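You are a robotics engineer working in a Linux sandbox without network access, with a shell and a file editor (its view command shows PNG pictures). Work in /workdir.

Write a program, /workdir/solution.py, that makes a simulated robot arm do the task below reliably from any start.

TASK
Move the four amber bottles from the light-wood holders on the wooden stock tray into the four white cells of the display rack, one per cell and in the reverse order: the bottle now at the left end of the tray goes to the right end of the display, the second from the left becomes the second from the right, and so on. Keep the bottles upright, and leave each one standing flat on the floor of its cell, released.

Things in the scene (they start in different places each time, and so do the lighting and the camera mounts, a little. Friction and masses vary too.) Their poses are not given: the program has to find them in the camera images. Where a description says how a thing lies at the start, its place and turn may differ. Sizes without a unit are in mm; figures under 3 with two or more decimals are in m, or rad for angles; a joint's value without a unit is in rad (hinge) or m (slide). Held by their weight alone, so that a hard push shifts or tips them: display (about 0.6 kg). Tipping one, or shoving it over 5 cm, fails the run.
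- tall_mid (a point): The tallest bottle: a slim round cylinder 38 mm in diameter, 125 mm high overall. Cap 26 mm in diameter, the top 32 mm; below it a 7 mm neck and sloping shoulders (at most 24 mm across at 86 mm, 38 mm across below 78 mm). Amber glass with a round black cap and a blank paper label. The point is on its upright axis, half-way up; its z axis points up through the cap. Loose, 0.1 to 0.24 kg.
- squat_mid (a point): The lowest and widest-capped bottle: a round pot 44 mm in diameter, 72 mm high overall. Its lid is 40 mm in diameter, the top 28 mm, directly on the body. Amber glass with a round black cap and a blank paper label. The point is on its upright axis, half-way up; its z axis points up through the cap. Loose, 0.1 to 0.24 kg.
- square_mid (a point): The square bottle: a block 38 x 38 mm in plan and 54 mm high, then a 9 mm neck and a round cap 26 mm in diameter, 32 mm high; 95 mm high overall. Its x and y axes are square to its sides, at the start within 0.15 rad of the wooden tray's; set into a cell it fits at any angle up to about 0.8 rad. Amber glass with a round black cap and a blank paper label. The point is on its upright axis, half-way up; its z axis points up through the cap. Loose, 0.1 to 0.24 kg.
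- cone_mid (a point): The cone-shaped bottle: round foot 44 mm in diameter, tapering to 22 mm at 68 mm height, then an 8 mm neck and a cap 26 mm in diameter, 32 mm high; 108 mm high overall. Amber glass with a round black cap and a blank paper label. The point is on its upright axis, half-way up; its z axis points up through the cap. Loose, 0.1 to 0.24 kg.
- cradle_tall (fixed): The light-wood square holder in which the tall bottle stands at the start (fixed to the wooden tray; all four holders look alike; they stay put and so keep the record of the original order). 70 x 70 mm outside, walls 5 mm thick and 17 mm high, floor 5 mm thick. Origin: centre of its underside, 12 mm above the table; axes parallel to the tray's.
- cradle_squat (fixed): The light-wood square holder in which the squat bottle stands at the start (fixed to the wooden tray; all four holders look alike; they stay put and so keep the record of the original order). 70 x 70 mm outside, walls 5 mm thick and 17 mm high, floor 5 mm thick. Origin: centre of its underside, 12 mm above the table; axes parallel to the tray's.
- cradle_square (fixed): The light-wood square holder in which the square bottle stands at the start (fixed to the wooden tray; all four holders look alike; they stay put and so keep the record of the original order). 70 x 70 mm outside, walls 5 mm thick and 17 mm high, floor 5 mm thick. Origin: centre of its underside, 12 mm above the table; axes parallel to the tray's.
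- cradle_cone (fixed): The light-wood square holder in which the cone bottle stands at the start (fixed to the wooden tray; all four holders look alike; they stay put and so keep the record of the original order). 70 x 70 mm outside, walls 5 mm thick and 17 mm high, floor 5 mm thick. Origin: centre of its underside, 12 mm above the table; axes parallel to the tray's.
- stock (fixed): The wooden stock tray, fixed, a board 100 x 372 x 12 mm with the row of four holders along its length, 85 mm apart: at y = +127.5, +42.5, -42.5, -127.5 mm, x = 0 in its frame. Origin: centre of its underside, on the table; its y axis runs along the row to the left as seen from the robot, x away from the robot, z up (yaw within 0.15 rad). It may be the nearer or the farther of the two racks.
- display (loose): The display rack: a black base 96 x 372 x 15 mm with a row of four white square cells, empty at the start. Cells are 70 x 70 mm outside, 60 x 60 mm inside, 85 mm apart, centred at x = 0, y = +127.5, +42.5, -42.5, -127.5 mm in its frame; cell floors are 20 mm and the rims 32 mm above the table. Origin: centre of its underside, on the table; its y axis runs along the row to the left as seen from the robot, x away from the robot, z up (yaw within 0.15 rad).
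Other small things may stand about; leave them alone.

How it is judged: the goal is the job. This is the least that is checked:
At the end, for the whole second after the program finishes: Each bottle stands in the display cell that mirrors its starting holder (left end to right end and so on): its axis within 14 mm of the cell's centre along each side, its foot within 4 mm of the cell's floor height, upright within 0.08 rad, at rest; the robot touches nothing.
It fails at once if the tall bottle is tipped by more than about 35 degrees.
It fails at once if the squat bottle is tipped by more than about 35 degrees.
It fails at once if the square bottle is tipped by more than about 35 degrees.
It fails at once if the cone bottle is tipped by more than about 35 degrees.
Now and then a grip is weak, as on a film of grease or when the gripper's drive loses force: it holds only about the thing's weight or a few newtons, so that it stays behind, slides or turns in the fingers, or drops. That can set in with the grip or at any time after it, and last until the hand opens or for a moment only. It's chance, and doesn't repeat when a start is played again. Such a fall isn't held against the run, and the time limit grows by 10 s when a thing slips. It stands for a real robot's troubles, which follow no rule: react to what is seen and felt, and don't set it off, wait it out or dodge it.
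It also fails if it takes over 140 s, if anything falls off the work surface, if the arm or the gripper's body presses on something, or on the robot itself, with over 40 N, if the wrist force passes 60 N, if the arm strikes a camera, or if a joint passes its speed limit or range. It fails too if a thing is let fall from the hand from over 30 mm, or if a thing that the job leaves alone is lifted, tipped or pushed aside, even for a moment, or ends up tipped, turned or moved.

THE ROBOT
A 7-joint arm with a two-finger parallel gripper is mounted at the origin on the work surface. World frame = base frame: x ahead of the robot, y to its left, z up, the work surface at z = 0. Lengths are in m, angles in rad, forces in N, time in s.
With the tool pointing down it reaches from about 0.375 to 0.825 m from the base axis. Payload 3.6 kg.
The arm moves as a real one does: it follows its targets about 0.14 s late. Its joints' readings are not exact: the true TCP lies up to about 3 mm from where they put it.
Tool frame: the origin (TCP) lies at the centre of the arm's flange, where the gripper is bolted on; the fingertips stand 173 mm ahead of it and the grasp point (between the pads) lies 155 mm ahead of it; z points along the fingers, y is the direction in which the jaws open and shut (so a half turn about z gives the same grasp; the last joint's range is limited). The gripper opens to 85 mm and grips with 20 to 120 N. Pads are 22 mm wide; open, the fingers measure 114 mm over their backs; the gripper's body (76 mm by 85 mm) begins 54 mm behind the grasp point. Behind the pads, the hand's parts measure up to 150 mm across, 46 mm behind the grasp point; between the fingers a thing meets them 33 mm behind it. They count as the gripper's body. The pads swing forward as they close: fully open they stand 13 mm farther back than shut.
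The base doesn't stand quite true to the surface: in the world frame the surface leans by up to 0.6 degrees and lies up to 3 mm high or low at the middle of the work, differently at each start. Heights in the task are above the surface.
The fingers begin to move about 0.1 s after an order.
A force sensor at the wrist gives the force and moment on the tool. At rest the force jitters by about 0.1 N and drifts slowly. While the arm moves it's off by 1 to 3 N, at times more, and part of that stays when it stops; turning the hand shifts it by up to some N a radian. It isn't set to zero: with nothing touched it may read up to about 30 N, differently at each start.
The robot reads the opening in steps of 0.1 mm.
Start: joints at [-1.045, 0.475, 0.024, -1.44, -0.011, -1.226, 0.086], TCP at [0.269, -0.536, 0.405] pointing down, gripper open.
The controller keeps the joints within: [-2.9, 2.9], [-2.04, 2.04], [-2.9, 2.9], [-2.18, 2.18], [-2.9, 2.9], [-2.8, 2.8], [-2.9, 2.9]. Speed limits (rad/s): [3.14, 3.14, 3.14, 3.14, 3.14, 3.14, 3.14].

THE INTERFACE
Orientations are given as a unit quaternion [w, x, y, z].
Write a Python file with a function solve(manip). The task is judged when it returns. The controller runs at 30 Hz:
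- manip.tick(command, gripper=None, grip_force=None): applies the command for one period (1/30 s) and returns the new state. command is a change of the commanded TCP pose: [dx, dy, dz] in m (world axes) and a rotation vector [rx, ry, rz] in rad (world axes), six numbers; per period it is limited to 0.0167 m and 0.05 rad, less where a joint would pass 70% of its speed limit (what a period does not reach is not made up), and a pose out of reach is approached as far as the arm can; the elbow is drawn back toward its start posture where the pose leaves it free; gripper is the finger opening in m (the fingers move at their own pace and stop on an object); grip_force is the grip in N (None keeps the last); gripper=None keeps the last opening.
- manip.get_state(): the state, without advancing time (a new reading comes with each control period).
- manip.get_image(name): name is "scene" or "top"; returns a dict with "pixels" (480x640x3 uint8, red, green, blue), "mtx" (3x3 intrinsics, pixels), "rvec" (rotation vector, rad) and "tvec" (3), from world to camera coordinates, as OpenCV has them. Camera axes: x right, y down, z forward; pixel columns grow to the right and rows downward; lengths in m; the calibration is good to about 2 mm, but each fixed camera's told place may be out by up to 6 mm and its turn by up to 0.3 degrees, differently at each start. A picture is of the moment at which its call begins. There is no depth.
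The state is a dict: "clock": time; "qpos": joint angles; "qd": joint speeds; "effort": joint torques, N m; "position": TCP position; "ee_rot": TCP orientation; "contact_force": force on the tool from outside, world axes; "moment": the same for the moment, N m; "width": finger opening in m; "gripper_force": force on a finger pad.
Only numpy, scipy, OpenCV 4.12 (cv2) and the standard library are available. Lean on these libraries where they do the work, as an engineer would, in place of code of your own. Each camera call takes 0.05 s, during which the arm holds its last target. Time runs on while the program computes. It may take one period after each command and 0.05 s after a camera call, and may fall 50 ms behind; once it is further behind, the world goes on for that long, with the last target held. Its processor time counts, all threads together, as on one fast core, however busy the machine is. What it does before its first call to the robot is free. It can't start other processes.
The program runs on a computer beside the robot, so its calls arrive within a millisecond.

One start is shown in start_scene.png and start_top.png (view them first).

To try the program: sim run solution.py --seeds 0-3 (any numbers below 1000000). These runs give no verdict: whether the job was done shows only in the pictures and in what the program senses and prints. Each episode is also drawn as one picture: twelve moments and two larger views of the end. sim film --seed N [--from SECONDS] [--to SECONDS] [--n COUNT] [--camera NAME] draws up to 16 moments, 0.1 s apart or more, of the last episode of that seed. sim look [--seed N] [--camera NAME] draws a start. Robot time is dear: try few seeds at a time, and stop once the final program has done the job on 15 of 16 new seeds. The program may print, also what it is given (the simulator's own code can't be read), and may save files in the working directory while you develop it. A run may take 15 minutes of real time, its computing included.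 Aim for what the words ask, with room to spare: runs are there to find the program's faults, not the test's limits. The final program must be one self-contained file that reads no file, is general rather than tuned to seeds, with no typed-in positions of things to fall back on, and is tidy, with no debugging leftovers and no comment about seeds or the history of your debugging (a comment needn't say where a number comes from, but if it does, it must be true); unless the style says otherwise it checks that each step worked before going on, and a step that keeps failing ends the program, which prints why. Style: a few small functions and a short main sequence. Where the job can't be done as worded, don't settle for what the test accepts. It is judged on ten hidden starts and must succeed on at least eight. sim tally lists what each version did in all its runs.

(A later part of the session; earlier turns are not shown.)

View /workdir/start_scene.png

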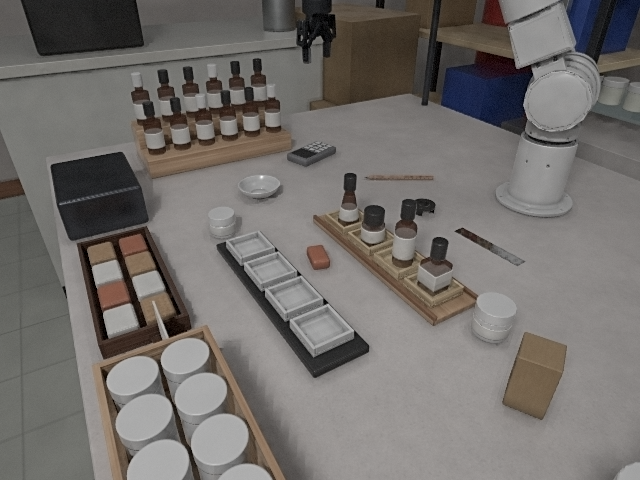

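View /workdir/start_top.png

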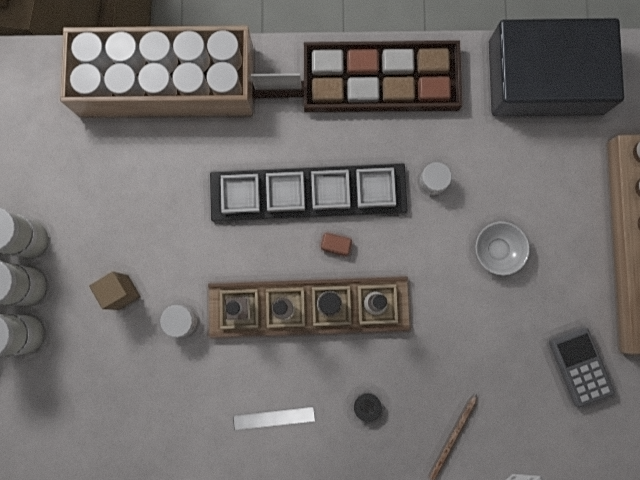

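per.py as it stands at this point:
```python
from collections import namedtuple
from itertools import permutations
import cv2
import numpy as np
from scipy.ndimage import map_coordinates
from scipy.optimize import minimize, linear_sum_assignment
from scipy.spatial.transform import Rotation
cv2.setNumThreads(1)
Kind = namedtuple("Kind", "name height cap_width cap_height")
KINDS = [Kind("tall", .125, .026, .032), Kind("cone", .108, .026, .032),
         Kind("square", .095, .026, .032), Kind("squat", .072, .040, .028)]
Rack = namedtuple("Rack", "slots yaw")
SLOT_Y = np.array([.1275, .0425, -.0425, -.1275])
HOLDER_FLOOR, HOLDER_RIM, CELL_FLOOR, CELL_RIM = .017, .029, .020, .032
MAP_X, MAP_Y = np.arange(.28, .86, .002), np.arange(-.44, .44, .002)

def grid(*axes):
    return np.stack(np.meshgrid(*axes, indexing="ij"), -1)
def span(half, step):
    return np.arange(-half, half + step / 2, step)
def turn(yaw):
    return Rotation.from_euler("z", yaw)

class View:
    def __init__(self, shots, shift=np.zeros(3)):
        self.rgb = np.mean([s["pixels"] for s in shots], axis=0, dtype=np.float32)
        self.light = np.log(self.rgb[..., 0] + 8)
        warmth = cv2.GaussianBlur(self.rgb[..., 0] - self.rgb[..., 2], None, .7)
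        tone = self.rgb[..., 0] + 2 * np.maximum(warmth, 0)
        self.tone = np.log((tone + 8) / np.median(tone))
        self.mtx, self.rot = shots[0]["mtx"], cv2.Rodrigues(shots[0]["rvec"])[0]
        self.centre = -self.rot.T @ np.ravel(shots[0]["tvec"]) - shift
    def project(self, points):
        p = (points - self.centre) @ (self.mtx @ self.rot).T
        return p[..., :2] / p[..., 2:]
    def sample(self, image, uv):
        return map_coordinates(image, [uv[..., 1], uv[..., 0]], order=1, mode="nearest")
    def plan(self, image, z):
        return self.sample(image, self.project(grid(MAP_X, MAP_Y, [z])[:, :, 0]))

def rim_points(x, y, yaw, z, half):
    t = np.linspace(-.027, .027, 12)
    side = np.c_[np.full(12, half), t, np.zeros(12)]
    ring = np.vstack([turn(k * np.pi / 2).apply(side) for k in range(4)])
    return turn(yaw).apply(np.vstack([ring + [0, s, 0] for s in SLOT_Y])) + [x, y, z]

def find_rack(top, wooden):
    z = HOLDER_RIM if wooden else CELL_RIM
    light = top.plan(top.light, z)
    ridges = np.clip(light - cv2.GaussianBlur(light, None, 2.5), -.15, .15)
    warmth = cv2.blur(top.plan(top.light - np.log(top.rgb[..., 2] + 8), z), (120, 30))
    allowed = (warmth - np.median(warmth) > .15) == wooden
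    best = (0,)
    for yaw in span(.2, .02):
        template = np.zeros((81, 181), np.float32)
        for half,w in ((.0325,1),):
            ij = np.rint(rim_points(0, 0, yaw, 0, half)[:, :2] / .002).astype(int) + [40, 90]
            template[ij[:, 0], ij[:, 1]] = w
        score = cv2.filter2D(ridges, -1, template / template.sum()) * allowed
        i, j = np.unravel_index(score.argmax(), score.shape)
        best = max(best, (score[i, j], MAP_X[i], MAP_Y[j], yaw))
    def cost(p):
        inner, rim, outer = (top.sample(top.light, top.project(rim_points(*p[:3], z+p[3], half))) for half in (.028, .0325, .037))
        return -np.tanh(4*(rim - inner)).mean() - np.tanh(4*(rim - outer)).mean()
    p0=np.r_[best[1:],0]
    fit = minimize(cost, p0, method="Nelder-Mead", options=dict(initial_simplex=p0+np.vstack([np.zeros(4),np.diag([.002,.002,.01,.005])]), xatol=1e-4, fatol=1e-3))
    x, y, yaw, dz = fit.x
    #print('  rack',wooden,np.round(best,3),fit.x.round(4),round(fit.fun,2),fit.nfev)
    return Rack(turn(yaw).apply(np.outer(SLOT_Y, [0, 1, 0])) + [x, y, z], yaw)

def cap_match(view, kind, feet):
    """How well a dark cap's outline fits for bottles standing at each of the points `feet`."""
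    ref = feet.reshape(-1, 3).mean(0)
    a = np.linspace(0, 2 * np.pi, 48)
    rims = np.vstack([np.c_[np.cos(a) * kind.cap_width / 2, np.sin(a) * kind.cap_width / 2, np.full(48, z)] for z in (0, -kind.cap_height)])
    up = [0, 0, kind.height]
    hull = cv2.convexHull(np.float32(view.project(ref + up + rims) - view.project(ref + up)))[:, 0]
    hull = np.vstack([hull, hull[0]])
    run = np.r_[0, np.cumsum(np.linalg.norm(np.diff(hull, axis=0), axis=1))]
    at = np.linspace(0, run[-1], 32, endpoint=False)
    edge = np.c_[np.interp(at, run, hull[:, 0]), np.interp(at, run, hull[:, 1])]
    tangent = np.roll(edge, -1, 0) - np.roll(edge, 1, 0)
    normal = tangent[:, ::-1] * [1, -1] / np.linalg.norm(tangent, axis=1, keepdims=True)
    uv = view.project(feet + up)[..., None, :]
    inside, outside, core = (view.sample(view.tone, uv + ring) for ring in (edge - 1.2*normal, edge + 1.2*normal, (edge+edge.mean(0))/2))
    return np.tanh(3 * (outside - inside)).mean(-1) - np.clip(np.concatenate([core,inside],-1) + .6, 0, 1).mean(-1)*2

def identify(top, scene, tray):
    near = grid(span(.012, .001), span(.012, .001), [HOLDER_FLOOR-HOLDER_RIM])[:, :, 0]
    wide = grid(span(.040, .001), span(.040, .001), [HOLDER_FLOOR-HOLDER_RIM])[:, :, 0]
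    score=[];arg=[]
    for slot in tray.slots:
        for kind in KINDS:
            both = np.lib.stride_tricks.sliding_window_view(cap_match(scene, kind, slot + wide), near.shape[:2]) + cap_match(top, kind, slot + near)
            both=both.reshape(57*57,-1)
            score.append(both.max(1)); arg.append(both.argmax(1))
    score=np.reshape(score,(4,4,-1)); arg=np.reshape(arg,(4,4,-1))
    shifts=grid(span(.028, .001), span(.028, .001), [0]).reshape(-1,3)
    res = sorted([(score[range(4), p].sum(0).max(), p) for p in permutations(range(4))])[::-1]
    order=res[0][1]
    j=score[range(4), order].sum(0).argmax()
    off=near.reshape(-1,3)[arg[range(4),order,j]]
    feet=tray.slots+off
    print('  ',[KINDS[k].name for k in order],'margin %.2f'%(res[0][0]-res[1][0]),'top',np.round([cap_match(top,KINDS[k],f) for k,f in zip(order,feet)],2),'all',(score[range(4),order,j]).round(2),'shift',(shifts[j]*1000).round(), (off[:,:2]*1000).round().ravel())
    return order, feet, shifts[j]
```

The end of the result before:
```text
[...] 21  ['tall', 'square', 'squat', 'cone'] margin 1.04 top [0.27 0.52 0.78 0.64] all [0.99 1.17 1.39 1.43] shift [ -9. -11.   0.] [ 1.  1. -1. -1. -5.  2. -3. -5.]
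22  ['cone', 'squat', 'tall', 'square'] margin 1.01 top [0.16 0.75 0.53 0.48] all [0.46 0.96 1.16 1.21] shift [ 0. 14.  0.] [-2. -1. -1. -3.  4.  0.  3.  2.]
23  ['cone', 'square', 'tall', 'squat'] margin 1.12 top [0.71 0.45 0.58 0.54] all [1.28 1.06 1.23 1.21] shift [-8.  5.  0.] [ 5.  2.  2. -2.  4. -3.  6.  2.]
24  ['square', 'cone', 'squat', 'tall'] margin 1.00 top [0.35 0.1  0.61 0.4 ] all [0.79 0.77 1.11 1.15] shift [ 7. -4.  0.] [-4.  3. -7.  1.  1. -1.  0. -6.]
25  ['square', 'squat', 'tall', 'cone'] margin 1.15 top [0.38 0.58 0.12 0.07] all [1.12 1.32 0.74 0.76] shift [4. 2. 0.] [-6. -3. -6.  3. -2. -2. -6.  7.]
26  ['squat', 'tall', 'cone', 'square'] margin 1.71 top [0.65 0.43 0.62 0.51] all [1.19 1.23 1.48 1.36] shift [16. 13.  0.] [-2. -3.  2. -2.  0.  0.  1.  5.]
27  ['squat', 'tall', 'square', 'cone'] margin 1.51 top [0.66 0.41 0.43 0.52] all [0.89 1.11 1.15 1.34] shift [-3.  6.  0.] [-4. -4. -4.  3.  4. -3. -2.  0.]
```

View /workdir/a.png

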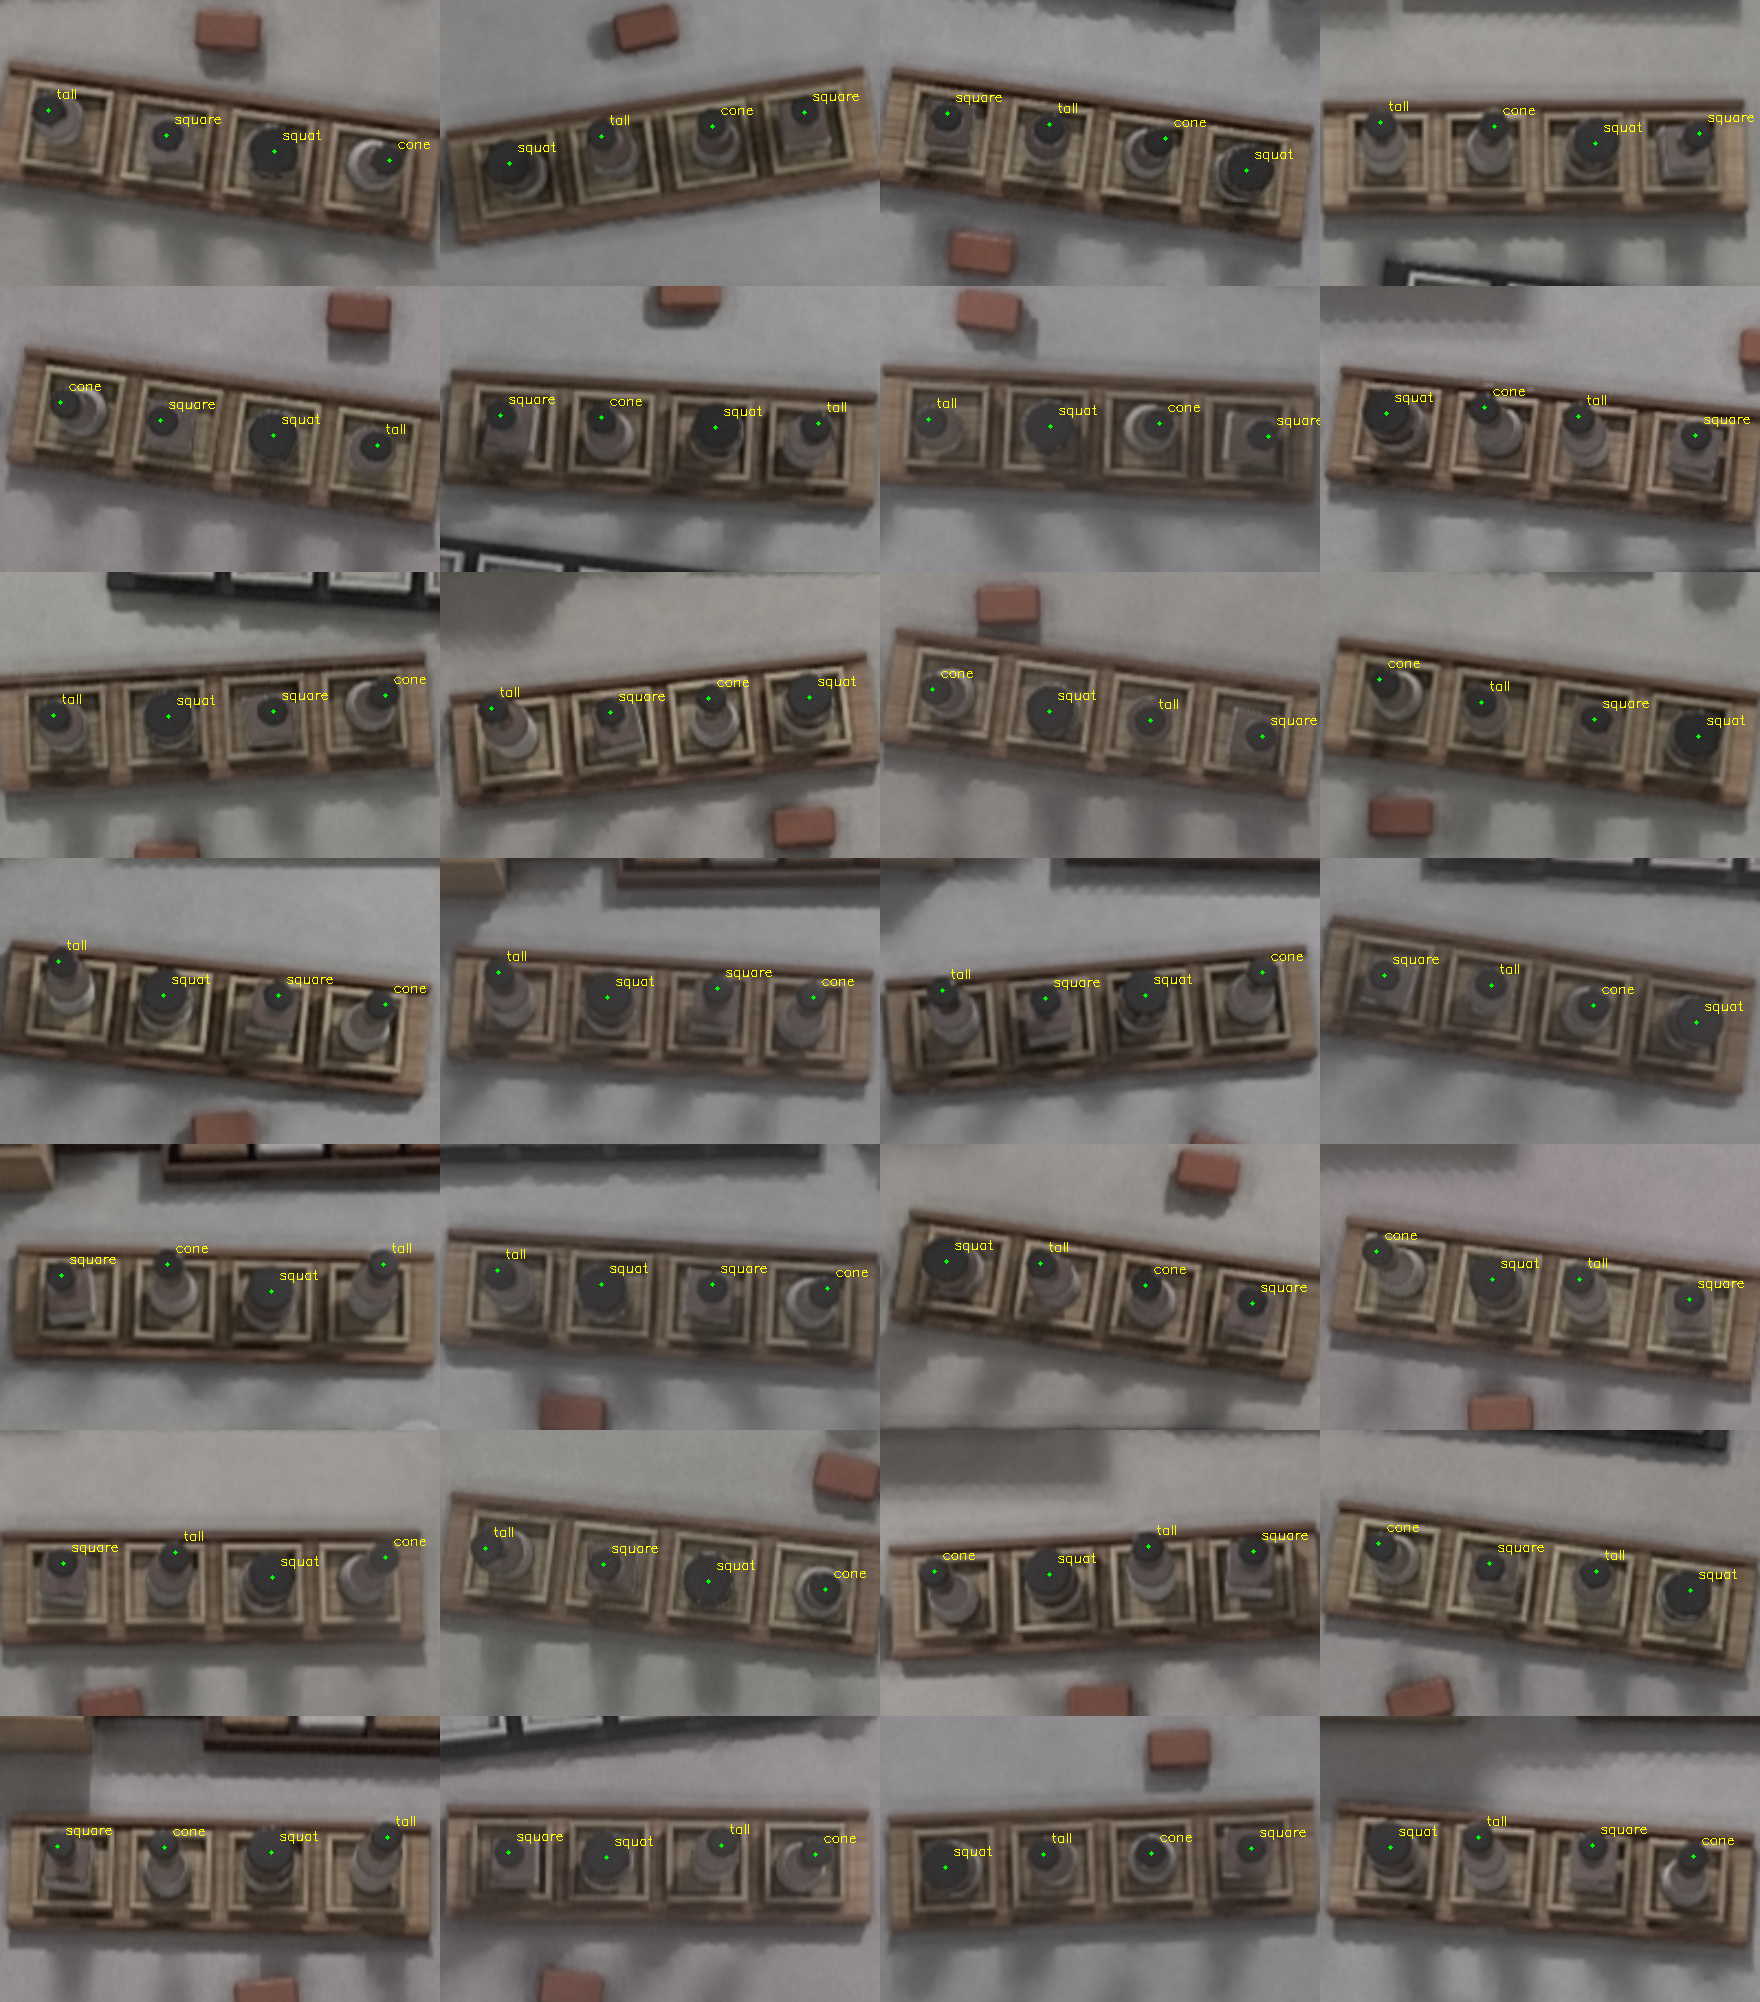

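```bash
cd /workdir; cat > solution.py <<'E'
"""Move four bottles from the stock tray into the display rack, in reverse order."""
from collections import namedtuple
from dataclasses import dataclass
from itertools import permutations, product

import cv2
import numpy as np
from numpy.lib.stride_tricks import sliding_window_view
from scipy.ndimage import gaussian_filter1d, map_coordinates
from scipy.optimize import minimize
from scipy.sparse.csgraph import dijkstra
from scipy.spatial.transform import Rotation

cv2.setNumThreads(1)

Kind = namedtuple("Kind", "name height cap_width cap_height grip_depth grip_width")
Rack = namedtuple("Rack", "slots yaw")

KINDS = [Kind("tall", .125, .026, .032, .034, .026), Kind("cone", .108, .026, .032, .034, .026),
         Kind("square", .095, .026, .032, .034, .026), Kind("squat", .072, .040, .028, .042, .044)]
SLOT_Y = np.array([.1275, .0425, -.0425, -.1275])
HOLDER_FLOOR, CELL_FLOOR, WALL = .017, .020, .012
MAP_X, MAP_Y = np.arange(.28, .86, .002), np.arange(-.44, .44, .002)
RATE = 30
FINGERTIP = np.array([0, 0, .173])
UP = np.array([0, 0, 1.])
TRAVEL_Z = .185
CARRY_Z = .042
GRIP_FORCE = 60


class Failure(Exception):
    """A step that cannot be completed."""


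@dataclass
class Bottle:
    kind: Kind
    foot: np.ndarray
    cell: int
    tries: int = 0


def grid(*axes):
    return np.stack(np.meshgrid(*axes, indexing="ij"), -1)


def span(half, step):
    return np.arange(-half, half + step / 2, step)


def square_grid(half, step=.001):
    return grid(span(half, step), span(half, step), [0])[:, :, 0]


def turn(yaw):
    return Rotation.from_euler("z", yaw)


def at_height(point, z):
    return np.r_[point[:2], z]


def resample(line, shares):
    """The points at the given shares of a polyline's length."""
    run = np.r_[0, np.cumsum(np.linalg.norm(np.diff(line, axis=0), axis=1))]
    return np.column_stack([np.interp(shares * run[-1], run, c) for c in np.transpose(line)])


class View:
    def __init__(self, manip, name, error=np.zeros(3), frames=3):
        shots = [manip.get_image(name) for _ in range(frames)]
        rgb = np.mean([s["pixels"] for s in shots], axis=0, dtype=np.float32) + 8
        red, blue = rgb[..., 0], rgb[..., 2]
        self.light = np.log(red)
        self.warmth = cv2.GaussianBlur(np.log(red / blue), None, .7)
        tone = red + 2 * np.maximum(cv2.GaussianBlur(red - blue, None, .7), 0)
        self.tone = np.log(tone / np.median(tone[::4, ::4]))
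        self.mtx, self.rot = shots[0]["mtx"], cv2.Rodrigues(shots[0]["rvec"])[0]
        self.centre = -self.rot.T @ np.ravel(shots[0]["tvec"]) - error

    def project(self, points):
        p = (points - self.centre) @ (self.mtx @ self.rot).T
        return p[..., :2] / p[..., 2:]

    def plan(self, image, z):
        return sample(image, self.project(grid(MAP_X, MAP_Y, [z])[:, :, 0]))


def sample(image, uv):
    return map_coordinates(image, [uv[..., 1], uv[..., 0]], order=1, mode="nearest")


def rim_points(x, y, yaw, z, half):
    side = np.c_[np.full(12, half), np.linspace(-.027, .027, 12)] @ [1, 1j]
    ring = np.outer(side, [1, 1j, -1, -1j]).reshape(-1, 1)
    points = (ring + 1j * SLOT_Y).ravel() * np.exp(1j * yaw)
    return np.c_[points.real + x, points.imag + y, np.full(len(points), z)]


def find_rack(top, wooden):
    floor = HOLDER_FLOOR if wooden else CELL_FLOOR
    light = top.plan(top.light, floor + WALL)
    ridges = np.clip(light - cv2.GaussianBlur(light, None, 2.5), -.15, .15)
    warmth = cv2.blur(top.plan(top.warmth, floor), (120, 30))
    right_colour = (warmth - np.median(warmth) > .15) == wooden
    guesses = []
    for yaw in span(.24, .02):
        template = np.zeros((81, 181), np.float32)
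        rows, cols = np.rint(rim_points(0, 0, yaw, 0, .0325)[:, :2] / .002 + [40, 90]).astype(int).T
        template[rows, cols] = 1
        score = cv2.filter2D(ridges, -1, template) * right_colour / template.sum()
        i, j = np.unravel_index(score.argmax(), score.shape)
        guesses.append((score[i, j], MAP_X[i], MAP_Y[j], yaw))

    def cost(pose):
        rim, inner, outer = (sample(top.light, top.project(rim_points(*pose, floor + WALL, half)))
                             for half in (.0325, .028, .037))
        return -np.tanh(4 * (rim - [inner, outer])).mean()

    simplex = max(guesses)[1:] + np.vstack([np.zeros(3), np.diag([.002, .002, .01])])
    fit = minimize(cost, simplex[0], method="Nelder-Mead", options={"initial_simplex": simplex})
    if fit.fun > -.5:
        raise Failure(f"cannot see the {'tray' if wooden else 'display'}")
    x, y, yaw = fit.x
    return Rack(turn(yaw).apply(np.outer(SLOT_Y, [0, 1, 0])) + [x, y, floor], yaw)


def cap_match(view, kind, feet):
    tops = feet + kind.height * UP
    middle = tops.reshape(-1, 3).mean(0)
    angles = np.linspace(0, 2 * np.pi, 48)
    circle = middle + np.c_[np.cos(angles), np.sin(angles), 0 * angles] * kind.cap_width / 2
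    cap = view.project(np.vstack([circle, circle - kind.cap_height * UP])) - view.project(middle)
    hull = cv2.convexHull(np.float32(cap))[:, 0]
    edge = resample(np.vstack([hull, hull[0]]), np.arange(32) / 32)
    tangent = np.roll(edge, -1, 0) - np.roll(edge, 1, 0)
    out = 1.2 * tangent[:, ::-1] * [1, -1] / np.linalg.norm(tangent, axis=1, keepdims=True)
    uv = view.project(tops)[..., None, :]
    inside, outside, core = (sample(view.tone, uv + ring)
                             for ring in (edge - out, edge + out, (edge + edge.mean(0)) / 2))
    too_bright = np.clip(inside + .6, 0, 1) + np.clip(core + .6, 0, 1)
    return (np.tanh(3 * (outside - inside)) - too_bright).mean(-1)


def identify(top, scene, tray):
    near, wide, errors = square_grid(.012), square_grid(.044), square_grid(.032).reshape(-1, 3)
    score = np.array([[(sliding_window_view(cap_match(scene, kind, slot + wide), near.shape[:2])
                        + cap_match(top, kind, slot + near)).max((2, 3)).ravel()
                       for kind in KINDS] for slot in tray.slots])
    order = max(permutations(range(4)), key=lambda p: score[range(4), p].sum(0).max())
    return [KINDS[k] for k in order], errors[score[range(4), order].sum(0).argmax()]


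def locate(views, kind, feet):
    score = sum(cap_match(view, kind, feet) for view in views)
    return feet.reshape(-1, 3)[score.argmax()], score.max()


def pointing_down(yaw):
    return turn(yaw - np.pi / 2) * Rotation.from_euler("x", np.pi)


class Arm:
    def __init__(self, manip):
        self.manip, self.state = manip, manip.get_state()
        self.tip, self.rot = self.measured()

    def measured(self):
        rot = Rotation.from_quat(self.state["ee_rot"], scalar_first=True)
        return self.state["position"] + rot.apply(FINGERTIP), rot

    def step(self, tip, rot):
        shift = tip - rot.apply(FINGERTIP) - self.tip + self.rot.apply(FINGERTIP)
        self.state = self.manip.tick(np.r_[shift, (rot * self.rot.inv()).as_rotvec()])
        self.tip, self.rot = tip, rot

    def wait(self, seconds):
        forces = []
        for _ in range(round(seconds * RATE)):
            self.step(self.tip, self.rot)
            forces.append(self.state["contact_force"])
        return np.mean(forces, axis=0)

    def move(self, points, rot=None, speed=.4, stop=lambda: False):
        line, start = np.vstack([self.tip, *points]), self.rot
        swing = np.zeros(3) if rot is None else (rot * start.inv()).as_rotvec()
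        length = np.linalg.norm(np.diff(line, axis=0), axis=1).sum()
        ticks = int(RATE * max(length / speed, np.linalg.norm(swing) / .8)) + 2
        shares = np.pad(np.linspace(0, 1, ticks), 6, mode="edge")
        path = gaussian_filter1d(np.c_[resample(line, shares), shares], 3, axis=0, mode="nearest", radius=6)
        for *tip, share in path:
            self.step(np.array(tip), Rotation.from_rotvec(share * swing) * start)
            if stop():
                return False
        return True

    def travel(self, tip, rot):
        self.move([at_height(self.tip, max(self.tip[2], TRAVEL_Z + .01)), tip], rot)
        self.wait(.3)
        self.tip, self.rot = self.measured()
        if np.linalg.norm(self.tip - tip) > .015:
            raise Failure(f"the arm cannot reach {tip.round(3)}")

    def jaws(self, width, wait=True):
        self.state = self.manip.tick(np.zeros(6), gripper=width, grip_force=GRIP_FORCE)
        if wait:
            self.wait(.2)
            for _ in range(20):
                before = self.state["width"]
                self.wait(.1)
                if abs(self.state["width"] - before) < .0003:
                    break
        return self.state["width"]


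def calibrate(arm, empty):
    """How far from their true place the top camera shows things, by showing it the fingers."""
    z = TRAVEL_Z + .015
    darkest = cv2.erode(empty.plan(empty.tone, z), np.ones((31, 41)))
    spots = grid(MAP_X, MAP_Y, [z])[:, :, 0]
    merit = np.minimum(darkest, -.2) - np.linalg.norm(spots - [.55, 0, z], axis=-1)
    spot = spots.reshape(-1, 3)[merit.argmax()]
    arm.jaws(0, wait=False)
    arm.travel(spot, Rotation.from_euler("x", 1.) * pointing_down(0))
    view = View(arm.manip, "top")
    offsets = square_grid(.045, .0005)
    dark = sample(np.clip(empty.tone - view.tone, 0, 1), view.project(arm.tip + offsets))
    template = np.zeros(dark.shape, np.float32)
    for half_x, half_y, end in ((.011, .007, 0), (.007, .013, -.006)):
        rays = arm.tip + arm.rot.apply(list(product((-half_x, half_x), (-half_y, half_y), (-.04, end)))) - view.centre
        flat = view.centre + rays * (arm.tip[2] - view.centre[2]) / rays[:, 2:] - arm.tip
        cv2.fillConvexPoly(template, cv2.convexHull(np.int32(np.rint(flat[:, 1::-1] / .0005 + 90))), 1)
    match = cv2.matchTemplate(dark, template[40:-40, 40:-40], cv2.TM_CCOEFF_NORMED)
    error = offsets[50:-50, 50:-50].reshape(-1, 3)[match.argmax()]
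    print("calib", spot.round(3), error, match.max())
    if match.max() < .6:
        raise Failure("cannot see the fingers in the top camera")
    return error


def plan_route(start, goal, others, tray, display):
    between = (tray.slots[:, None] + display.slots).reshape(-1, 3) / 2
    nodes = np.vstack([start, goal, tray.slots, display.slots, between])
    share = np.linspace(0, 1, 30)[:, None]
    points = nodes[:, None, None] * (1 - share) + nodes[None, :, None] * share
    local = [np.abs((points - r.slots.mean(0)) @ turn(r.yaw).as_matrix()) for r in (tray, display)]
    abreast = [p[..., 1] < .15 for p in local]
    free = (abreast[0] & abreast[1]) | (abreast[0] & (local[0][..., 0] < .04)) | (abreast[1] & (local[1][..., 0] < .04))
    for foot in others:
        free &= np.linalg.norm((points - foot)[..., :2] / [.09, .064], axis=-1) > 1
    lengths = np.linalg.norm(nodes[:, None] - nodes, axis=-1) + .02
    distance, previous = dijkstra(lengths * free.all(-1), indices=1, return_predecessors=True)
    if np.isinf(distance[0]):
        return [at_height(start, .16), at_height(goal, .16)], 2.
    route = [0]
    while route[-1] != 1:
        route.append(previous[route[-1]])
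    return [at_height(nodes[i], CARRY_Z) for i in route], distance[0]


def choose_next(bottles, todo, tray, display):
    def plan(order):
        feet, routes = {b.cell: b.foot for b in bottles}, []
        for b in order:
            del feet[b.cell]
            routes.append(plan_route(b.foot, display.slots[b.cell], feet.values(), tray, display))
            feet[b.cell] = display.slots[b.cell]
        return sum(cost for _, cost in routes), order[0], routes[0][0]
    best = min(map(plan, permutations(todo)), key=lambda p: p[0])
    return best[1:]


def transfer(arm, bottle, route, tray, display):
    kind = bottle.kind
    hold = (kind.height - kind.grip_depth) * UP
    opening = kind.grip_width + .03
    arm.jaws(opening, wait=False)
    arm.travel(at_height(bottle.foot, TRAVEL_Z), pointing_down(tray.yaw))
    arm.move([bottle.foot + hold], pointing_down(tray.yaw), speed=.15)
    f0 = arm.wait(.3)
    width = arm.jaws(0)
    f1 = arm.wait(.1)
    lost = lambda: arm.state["width"] < kind.cap_width - .005
    arm.move([route[0] + hold], speed=.08)
    arm.wait(.2)
    f2 = arm.wait(.2)
    print(kind.name, round(arm.state["clock"], 1), "w", width, arm.state["width"], "close", (f1 - f0).round(1), "lift", (f2 - f0).round(2), len(route), route[0][2])
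    ok = not lost() and arm.move([p + hold for p in route[1:]], pointing_down(display.yaw), speed=.15, stop=lambda: lost() or np.linalg.norm(arm.state["contact_force"] - f2) > 6)
    if ok:
        arm.wait(.2)
        f3 = arm.wait(.2)
        arm.move([display.slots[bottle.cell] + hold - .008 * UP], speed=.02, stop=lambda: arm.state["contact_force"][2] - f3[2] > 3)
        print("  place", (f3 - f0).round(2), "foot z", (arm.measured()[0] - hold)[2].round(4), arm.state["width"])
    else:
        print("  SLIP", arm.state["clock"], arm.state["width"])
    bottle.foot = arm.tip - hold
    arm.jaws(opening)


def solve(manip):
    arm = Arm(manip)
    park = arm.tip
    top, scene = View(manip, "top"), View(manip, "scene")
    top_error = calibrate(arm, top)
    top.centre -= top_error
    tray, display = find_rack(top, True), find_rack(top, False)
    kinds, scene_error = identify(top, scene, tray)
    scene.centre -= scene_error
    bottles = [Bottle(kind, locate((top, scene), kind, slot + square_grid(.012))[0], 3 - i)
               for i, (kind, slot) in enumerate(zip(kinds, tray.slots))]
    todo = list(bottles)
    arm.travel(at_height(arm.tip, .22), pointing_down(0))
    while todo:
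        bottle, route = choose_next(bottles, todo, tray, display)
        transfer(arm, bottle, route, tray, display)
        todo = [b for b in todo if b is not bottle]
    arm.travel(park, pointing_down(0))
    views = View(manip, "top", top_error), View(manip, "scene", scene_error)
    d2 = find_rack(views[0], False)
    print("display moved", ((d2.slots - display.slots) * 1000).round(1)[[0, 3], :2].ravel())
    for b in bottles:
        foot, score = locate(views, b.kind, d2.slots[b.cell] + square_grid(.02))
        print(b.kind.name, ((foot - d2.slots[b.cell]) * 1000).round(), round(score, 2))
E
cat > hook.py <<'E'

import pickle as _pk
_solve = solve
class _Spy:
    def __init__(s, m): s.m, s.log, s.ims = m, [], []
    def get_state(s): return s.m.get_state()
    def tick(s, c, **k):
        r = s.m.tick(c, **k); s.log.append(r); return r
    def get_image(s, n):
        r = s.m.get_image(n); s.ims.append((n, s.m.get_state()["clock"], r)); return r
def solve(manip):
    s = _Spy(manip)
    try: _solve(s)
    finally:
        name = "/workdir/logs/%d.pkl" % int(abs(s.ims[0][2]["tvec"].ravel()[0] * 1e7))
        _pk.dump((s.log, s.ims), open(name, "wb")); print(name)
E
mkdir -p logs; cat solution.py hook.py > dev.py; time sim run dev.py --seeds 0-2
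```

```text
seed 0: ran (56.19 s, 1.31 s of it while the program computed)
  peaks (forces smoothed over 0.04 s; joint_speed as a share of its limit): {'wrist_N': 19.44, 'joint_speed': 0.34}
  printed:
    calib [0.532 0.026 0.2  ] [0.0055 0.001  0.    ] 0.9608759
    tall 9.8 w 0.02457 0.02457 close [ 0.1 -0.4  3.1] lift [-0.05 -0.33 -1.56] 2 0.042
      place [-0.85  0.97 -1.49] foot z 0.0187 0.02457
    square 19.3 w 0.024435000000000002 0.024435000000000002 close [ 0.5 -0.5  4. ] lift [ 0.16  0.07 -1.08] 2 0.042
      place [-0.8   0.89 -0.89] foot z 0.0199 0.024435000000000002
    squat 28.6 w 0.041445 0.041445 close [ 0.7  3.4 18.9] lift [ 0.16  0.1  -2.09] 3 0.042
      place [-0.53  0.68 -2.05] foot z 0.0213 0.041445
    cone 39.9 w 0.02457 0.024435000000000002 close [ 0.2 -0.1  6. ] lift [-0.04  0.11 -0.98] 2 0.16
      place [-0.76  0.79 -1.09] foot z 0.0218 0.024435000000000002
    display moved [ 0.3 -0.  -0.7 -0.1]
    tall [ 3. -1.  0.] 1.33
    square [2. 1. 0.] 0.88
    squat [-3. -1.  0.] 0.83
    cone [0. 2. 0.] 0.82
    /workdir/logs/136229.pkl
seed 1: ran (47.36 s, 1.24 s of it while the program computed)
  peaks (forces smoothed over 0.04 s; joint_speed as a share of its limit): {'wrist_N': 27.42, 'joint_speed': 0.38}
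  printed:
    calib [0.616 0.012 0.2  ] [-0.0035  0.0085  0.    ] 0.9677277
    square 10.0 w 0.0243 0.0243 close [ 0.4 -0.1  4.6] lift [-0.02  0.01 -1.83] 3 0.042
      place [-0.25 -0.18 -2.12] foot z 0.0219 0.0243
    squat 20.6 w 0.041175 0.04104 close [ 0.2  1.2 15.9] lift [-0.03  0.24 -1.91] 3 0.042
      place [-0.69  0.07 -1.53] foot z 0.0223 0.04104
    tall 30.0 w 0.0243 0.0243 close [ 0.1 -0.3  6.8] lift [-0.33 -0.02 -1.52] 2 0.042
      place [-0.88  0.14 -1.41] foot z 0.0219 0.0243
    cone 38.5 w 0.024435000000000002 0.024435000000000002 close [0.4 0.4 6.2] lift [ 0.26 -0.05 -1.95] 3 0.042
      place [-0.33 -0.05 -1.79] foot z 0.0217 0.024435000000000002
    display moved [ 0.  -0.1 -0.  -0.1]
    squat [2. 1. 0.] 1.28
    tall [ 3. -1.  0.] 1.21
    cone [ 1. -5.  0.] 1.01
    square [ 3. -3.  0.] 0.92
    /workdir/logs/85926.pkl
seed 2: ran (54.55 s, 1.23 s of it while the program computed)
  peaks (forces smoothed over 0.04 s; joint_speed as a share of its limit): {'wrist_N': 16.9, 'joint_speed': 0.37}
  printed:
    calib [0.574 0.034 0.2  ] [0.007 0.001 0.   ] 0.9601053
    square 10.0 w 0.0243 0.0243 close [-0.1 -0.   3.8] lift [-0.03 -0.07 -1.63] 3 0.042
      place [ 0.12  0.07 -1.69] foot z 0.019 0.0243
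    cone 19.3 w 0.024435000000000002 0.024435000000000002 close [-0.  -0.1  2.3] lift [-0.05  0.02 -1.61] 3 0.042
      place [ 0.05 -0.21 -1.43] foot z 0.0214 0.024435000000000002
    tall 28.4 w 0.024435000000000002 0.024435000000000002 close [-0.1  0.   4.2] lift [ 0.2   0.21 -1.19] 2 0.042
      place [ 0.03  0.23 -1.12] foot z 0.0203 0.024435000000000002
    squat 39.1 w 0.040905000000000004 0.039285 close [-0.1  0.2 -0.6] lift [-0.01  0.09 -1.39] 2 0.16
      place [-0.12 -0.07 -1.14] foot z 0.0358 0.03807
    display moved [-0.3  0.  -1.1  0.2]
    square [-3.  1.  0.] 0.69
    tall [0. 1. 0.] 1.01
    cone [-3.  2.  0.] 0.66
    squat [-6. -5.  0.] 1.06
    /workdir/logs/256310.pkl
seed 0 drawn, picture: /workdir/pics/film_32_0.png
seed 1 drawn, picture: /workdir/pics/film_32_1.png
seed 2 drawn, picture: /workdir/pics/film_32_2.png
3 run

real	1m38.728s
user	0m0.023s
sys	0m0.022s
```

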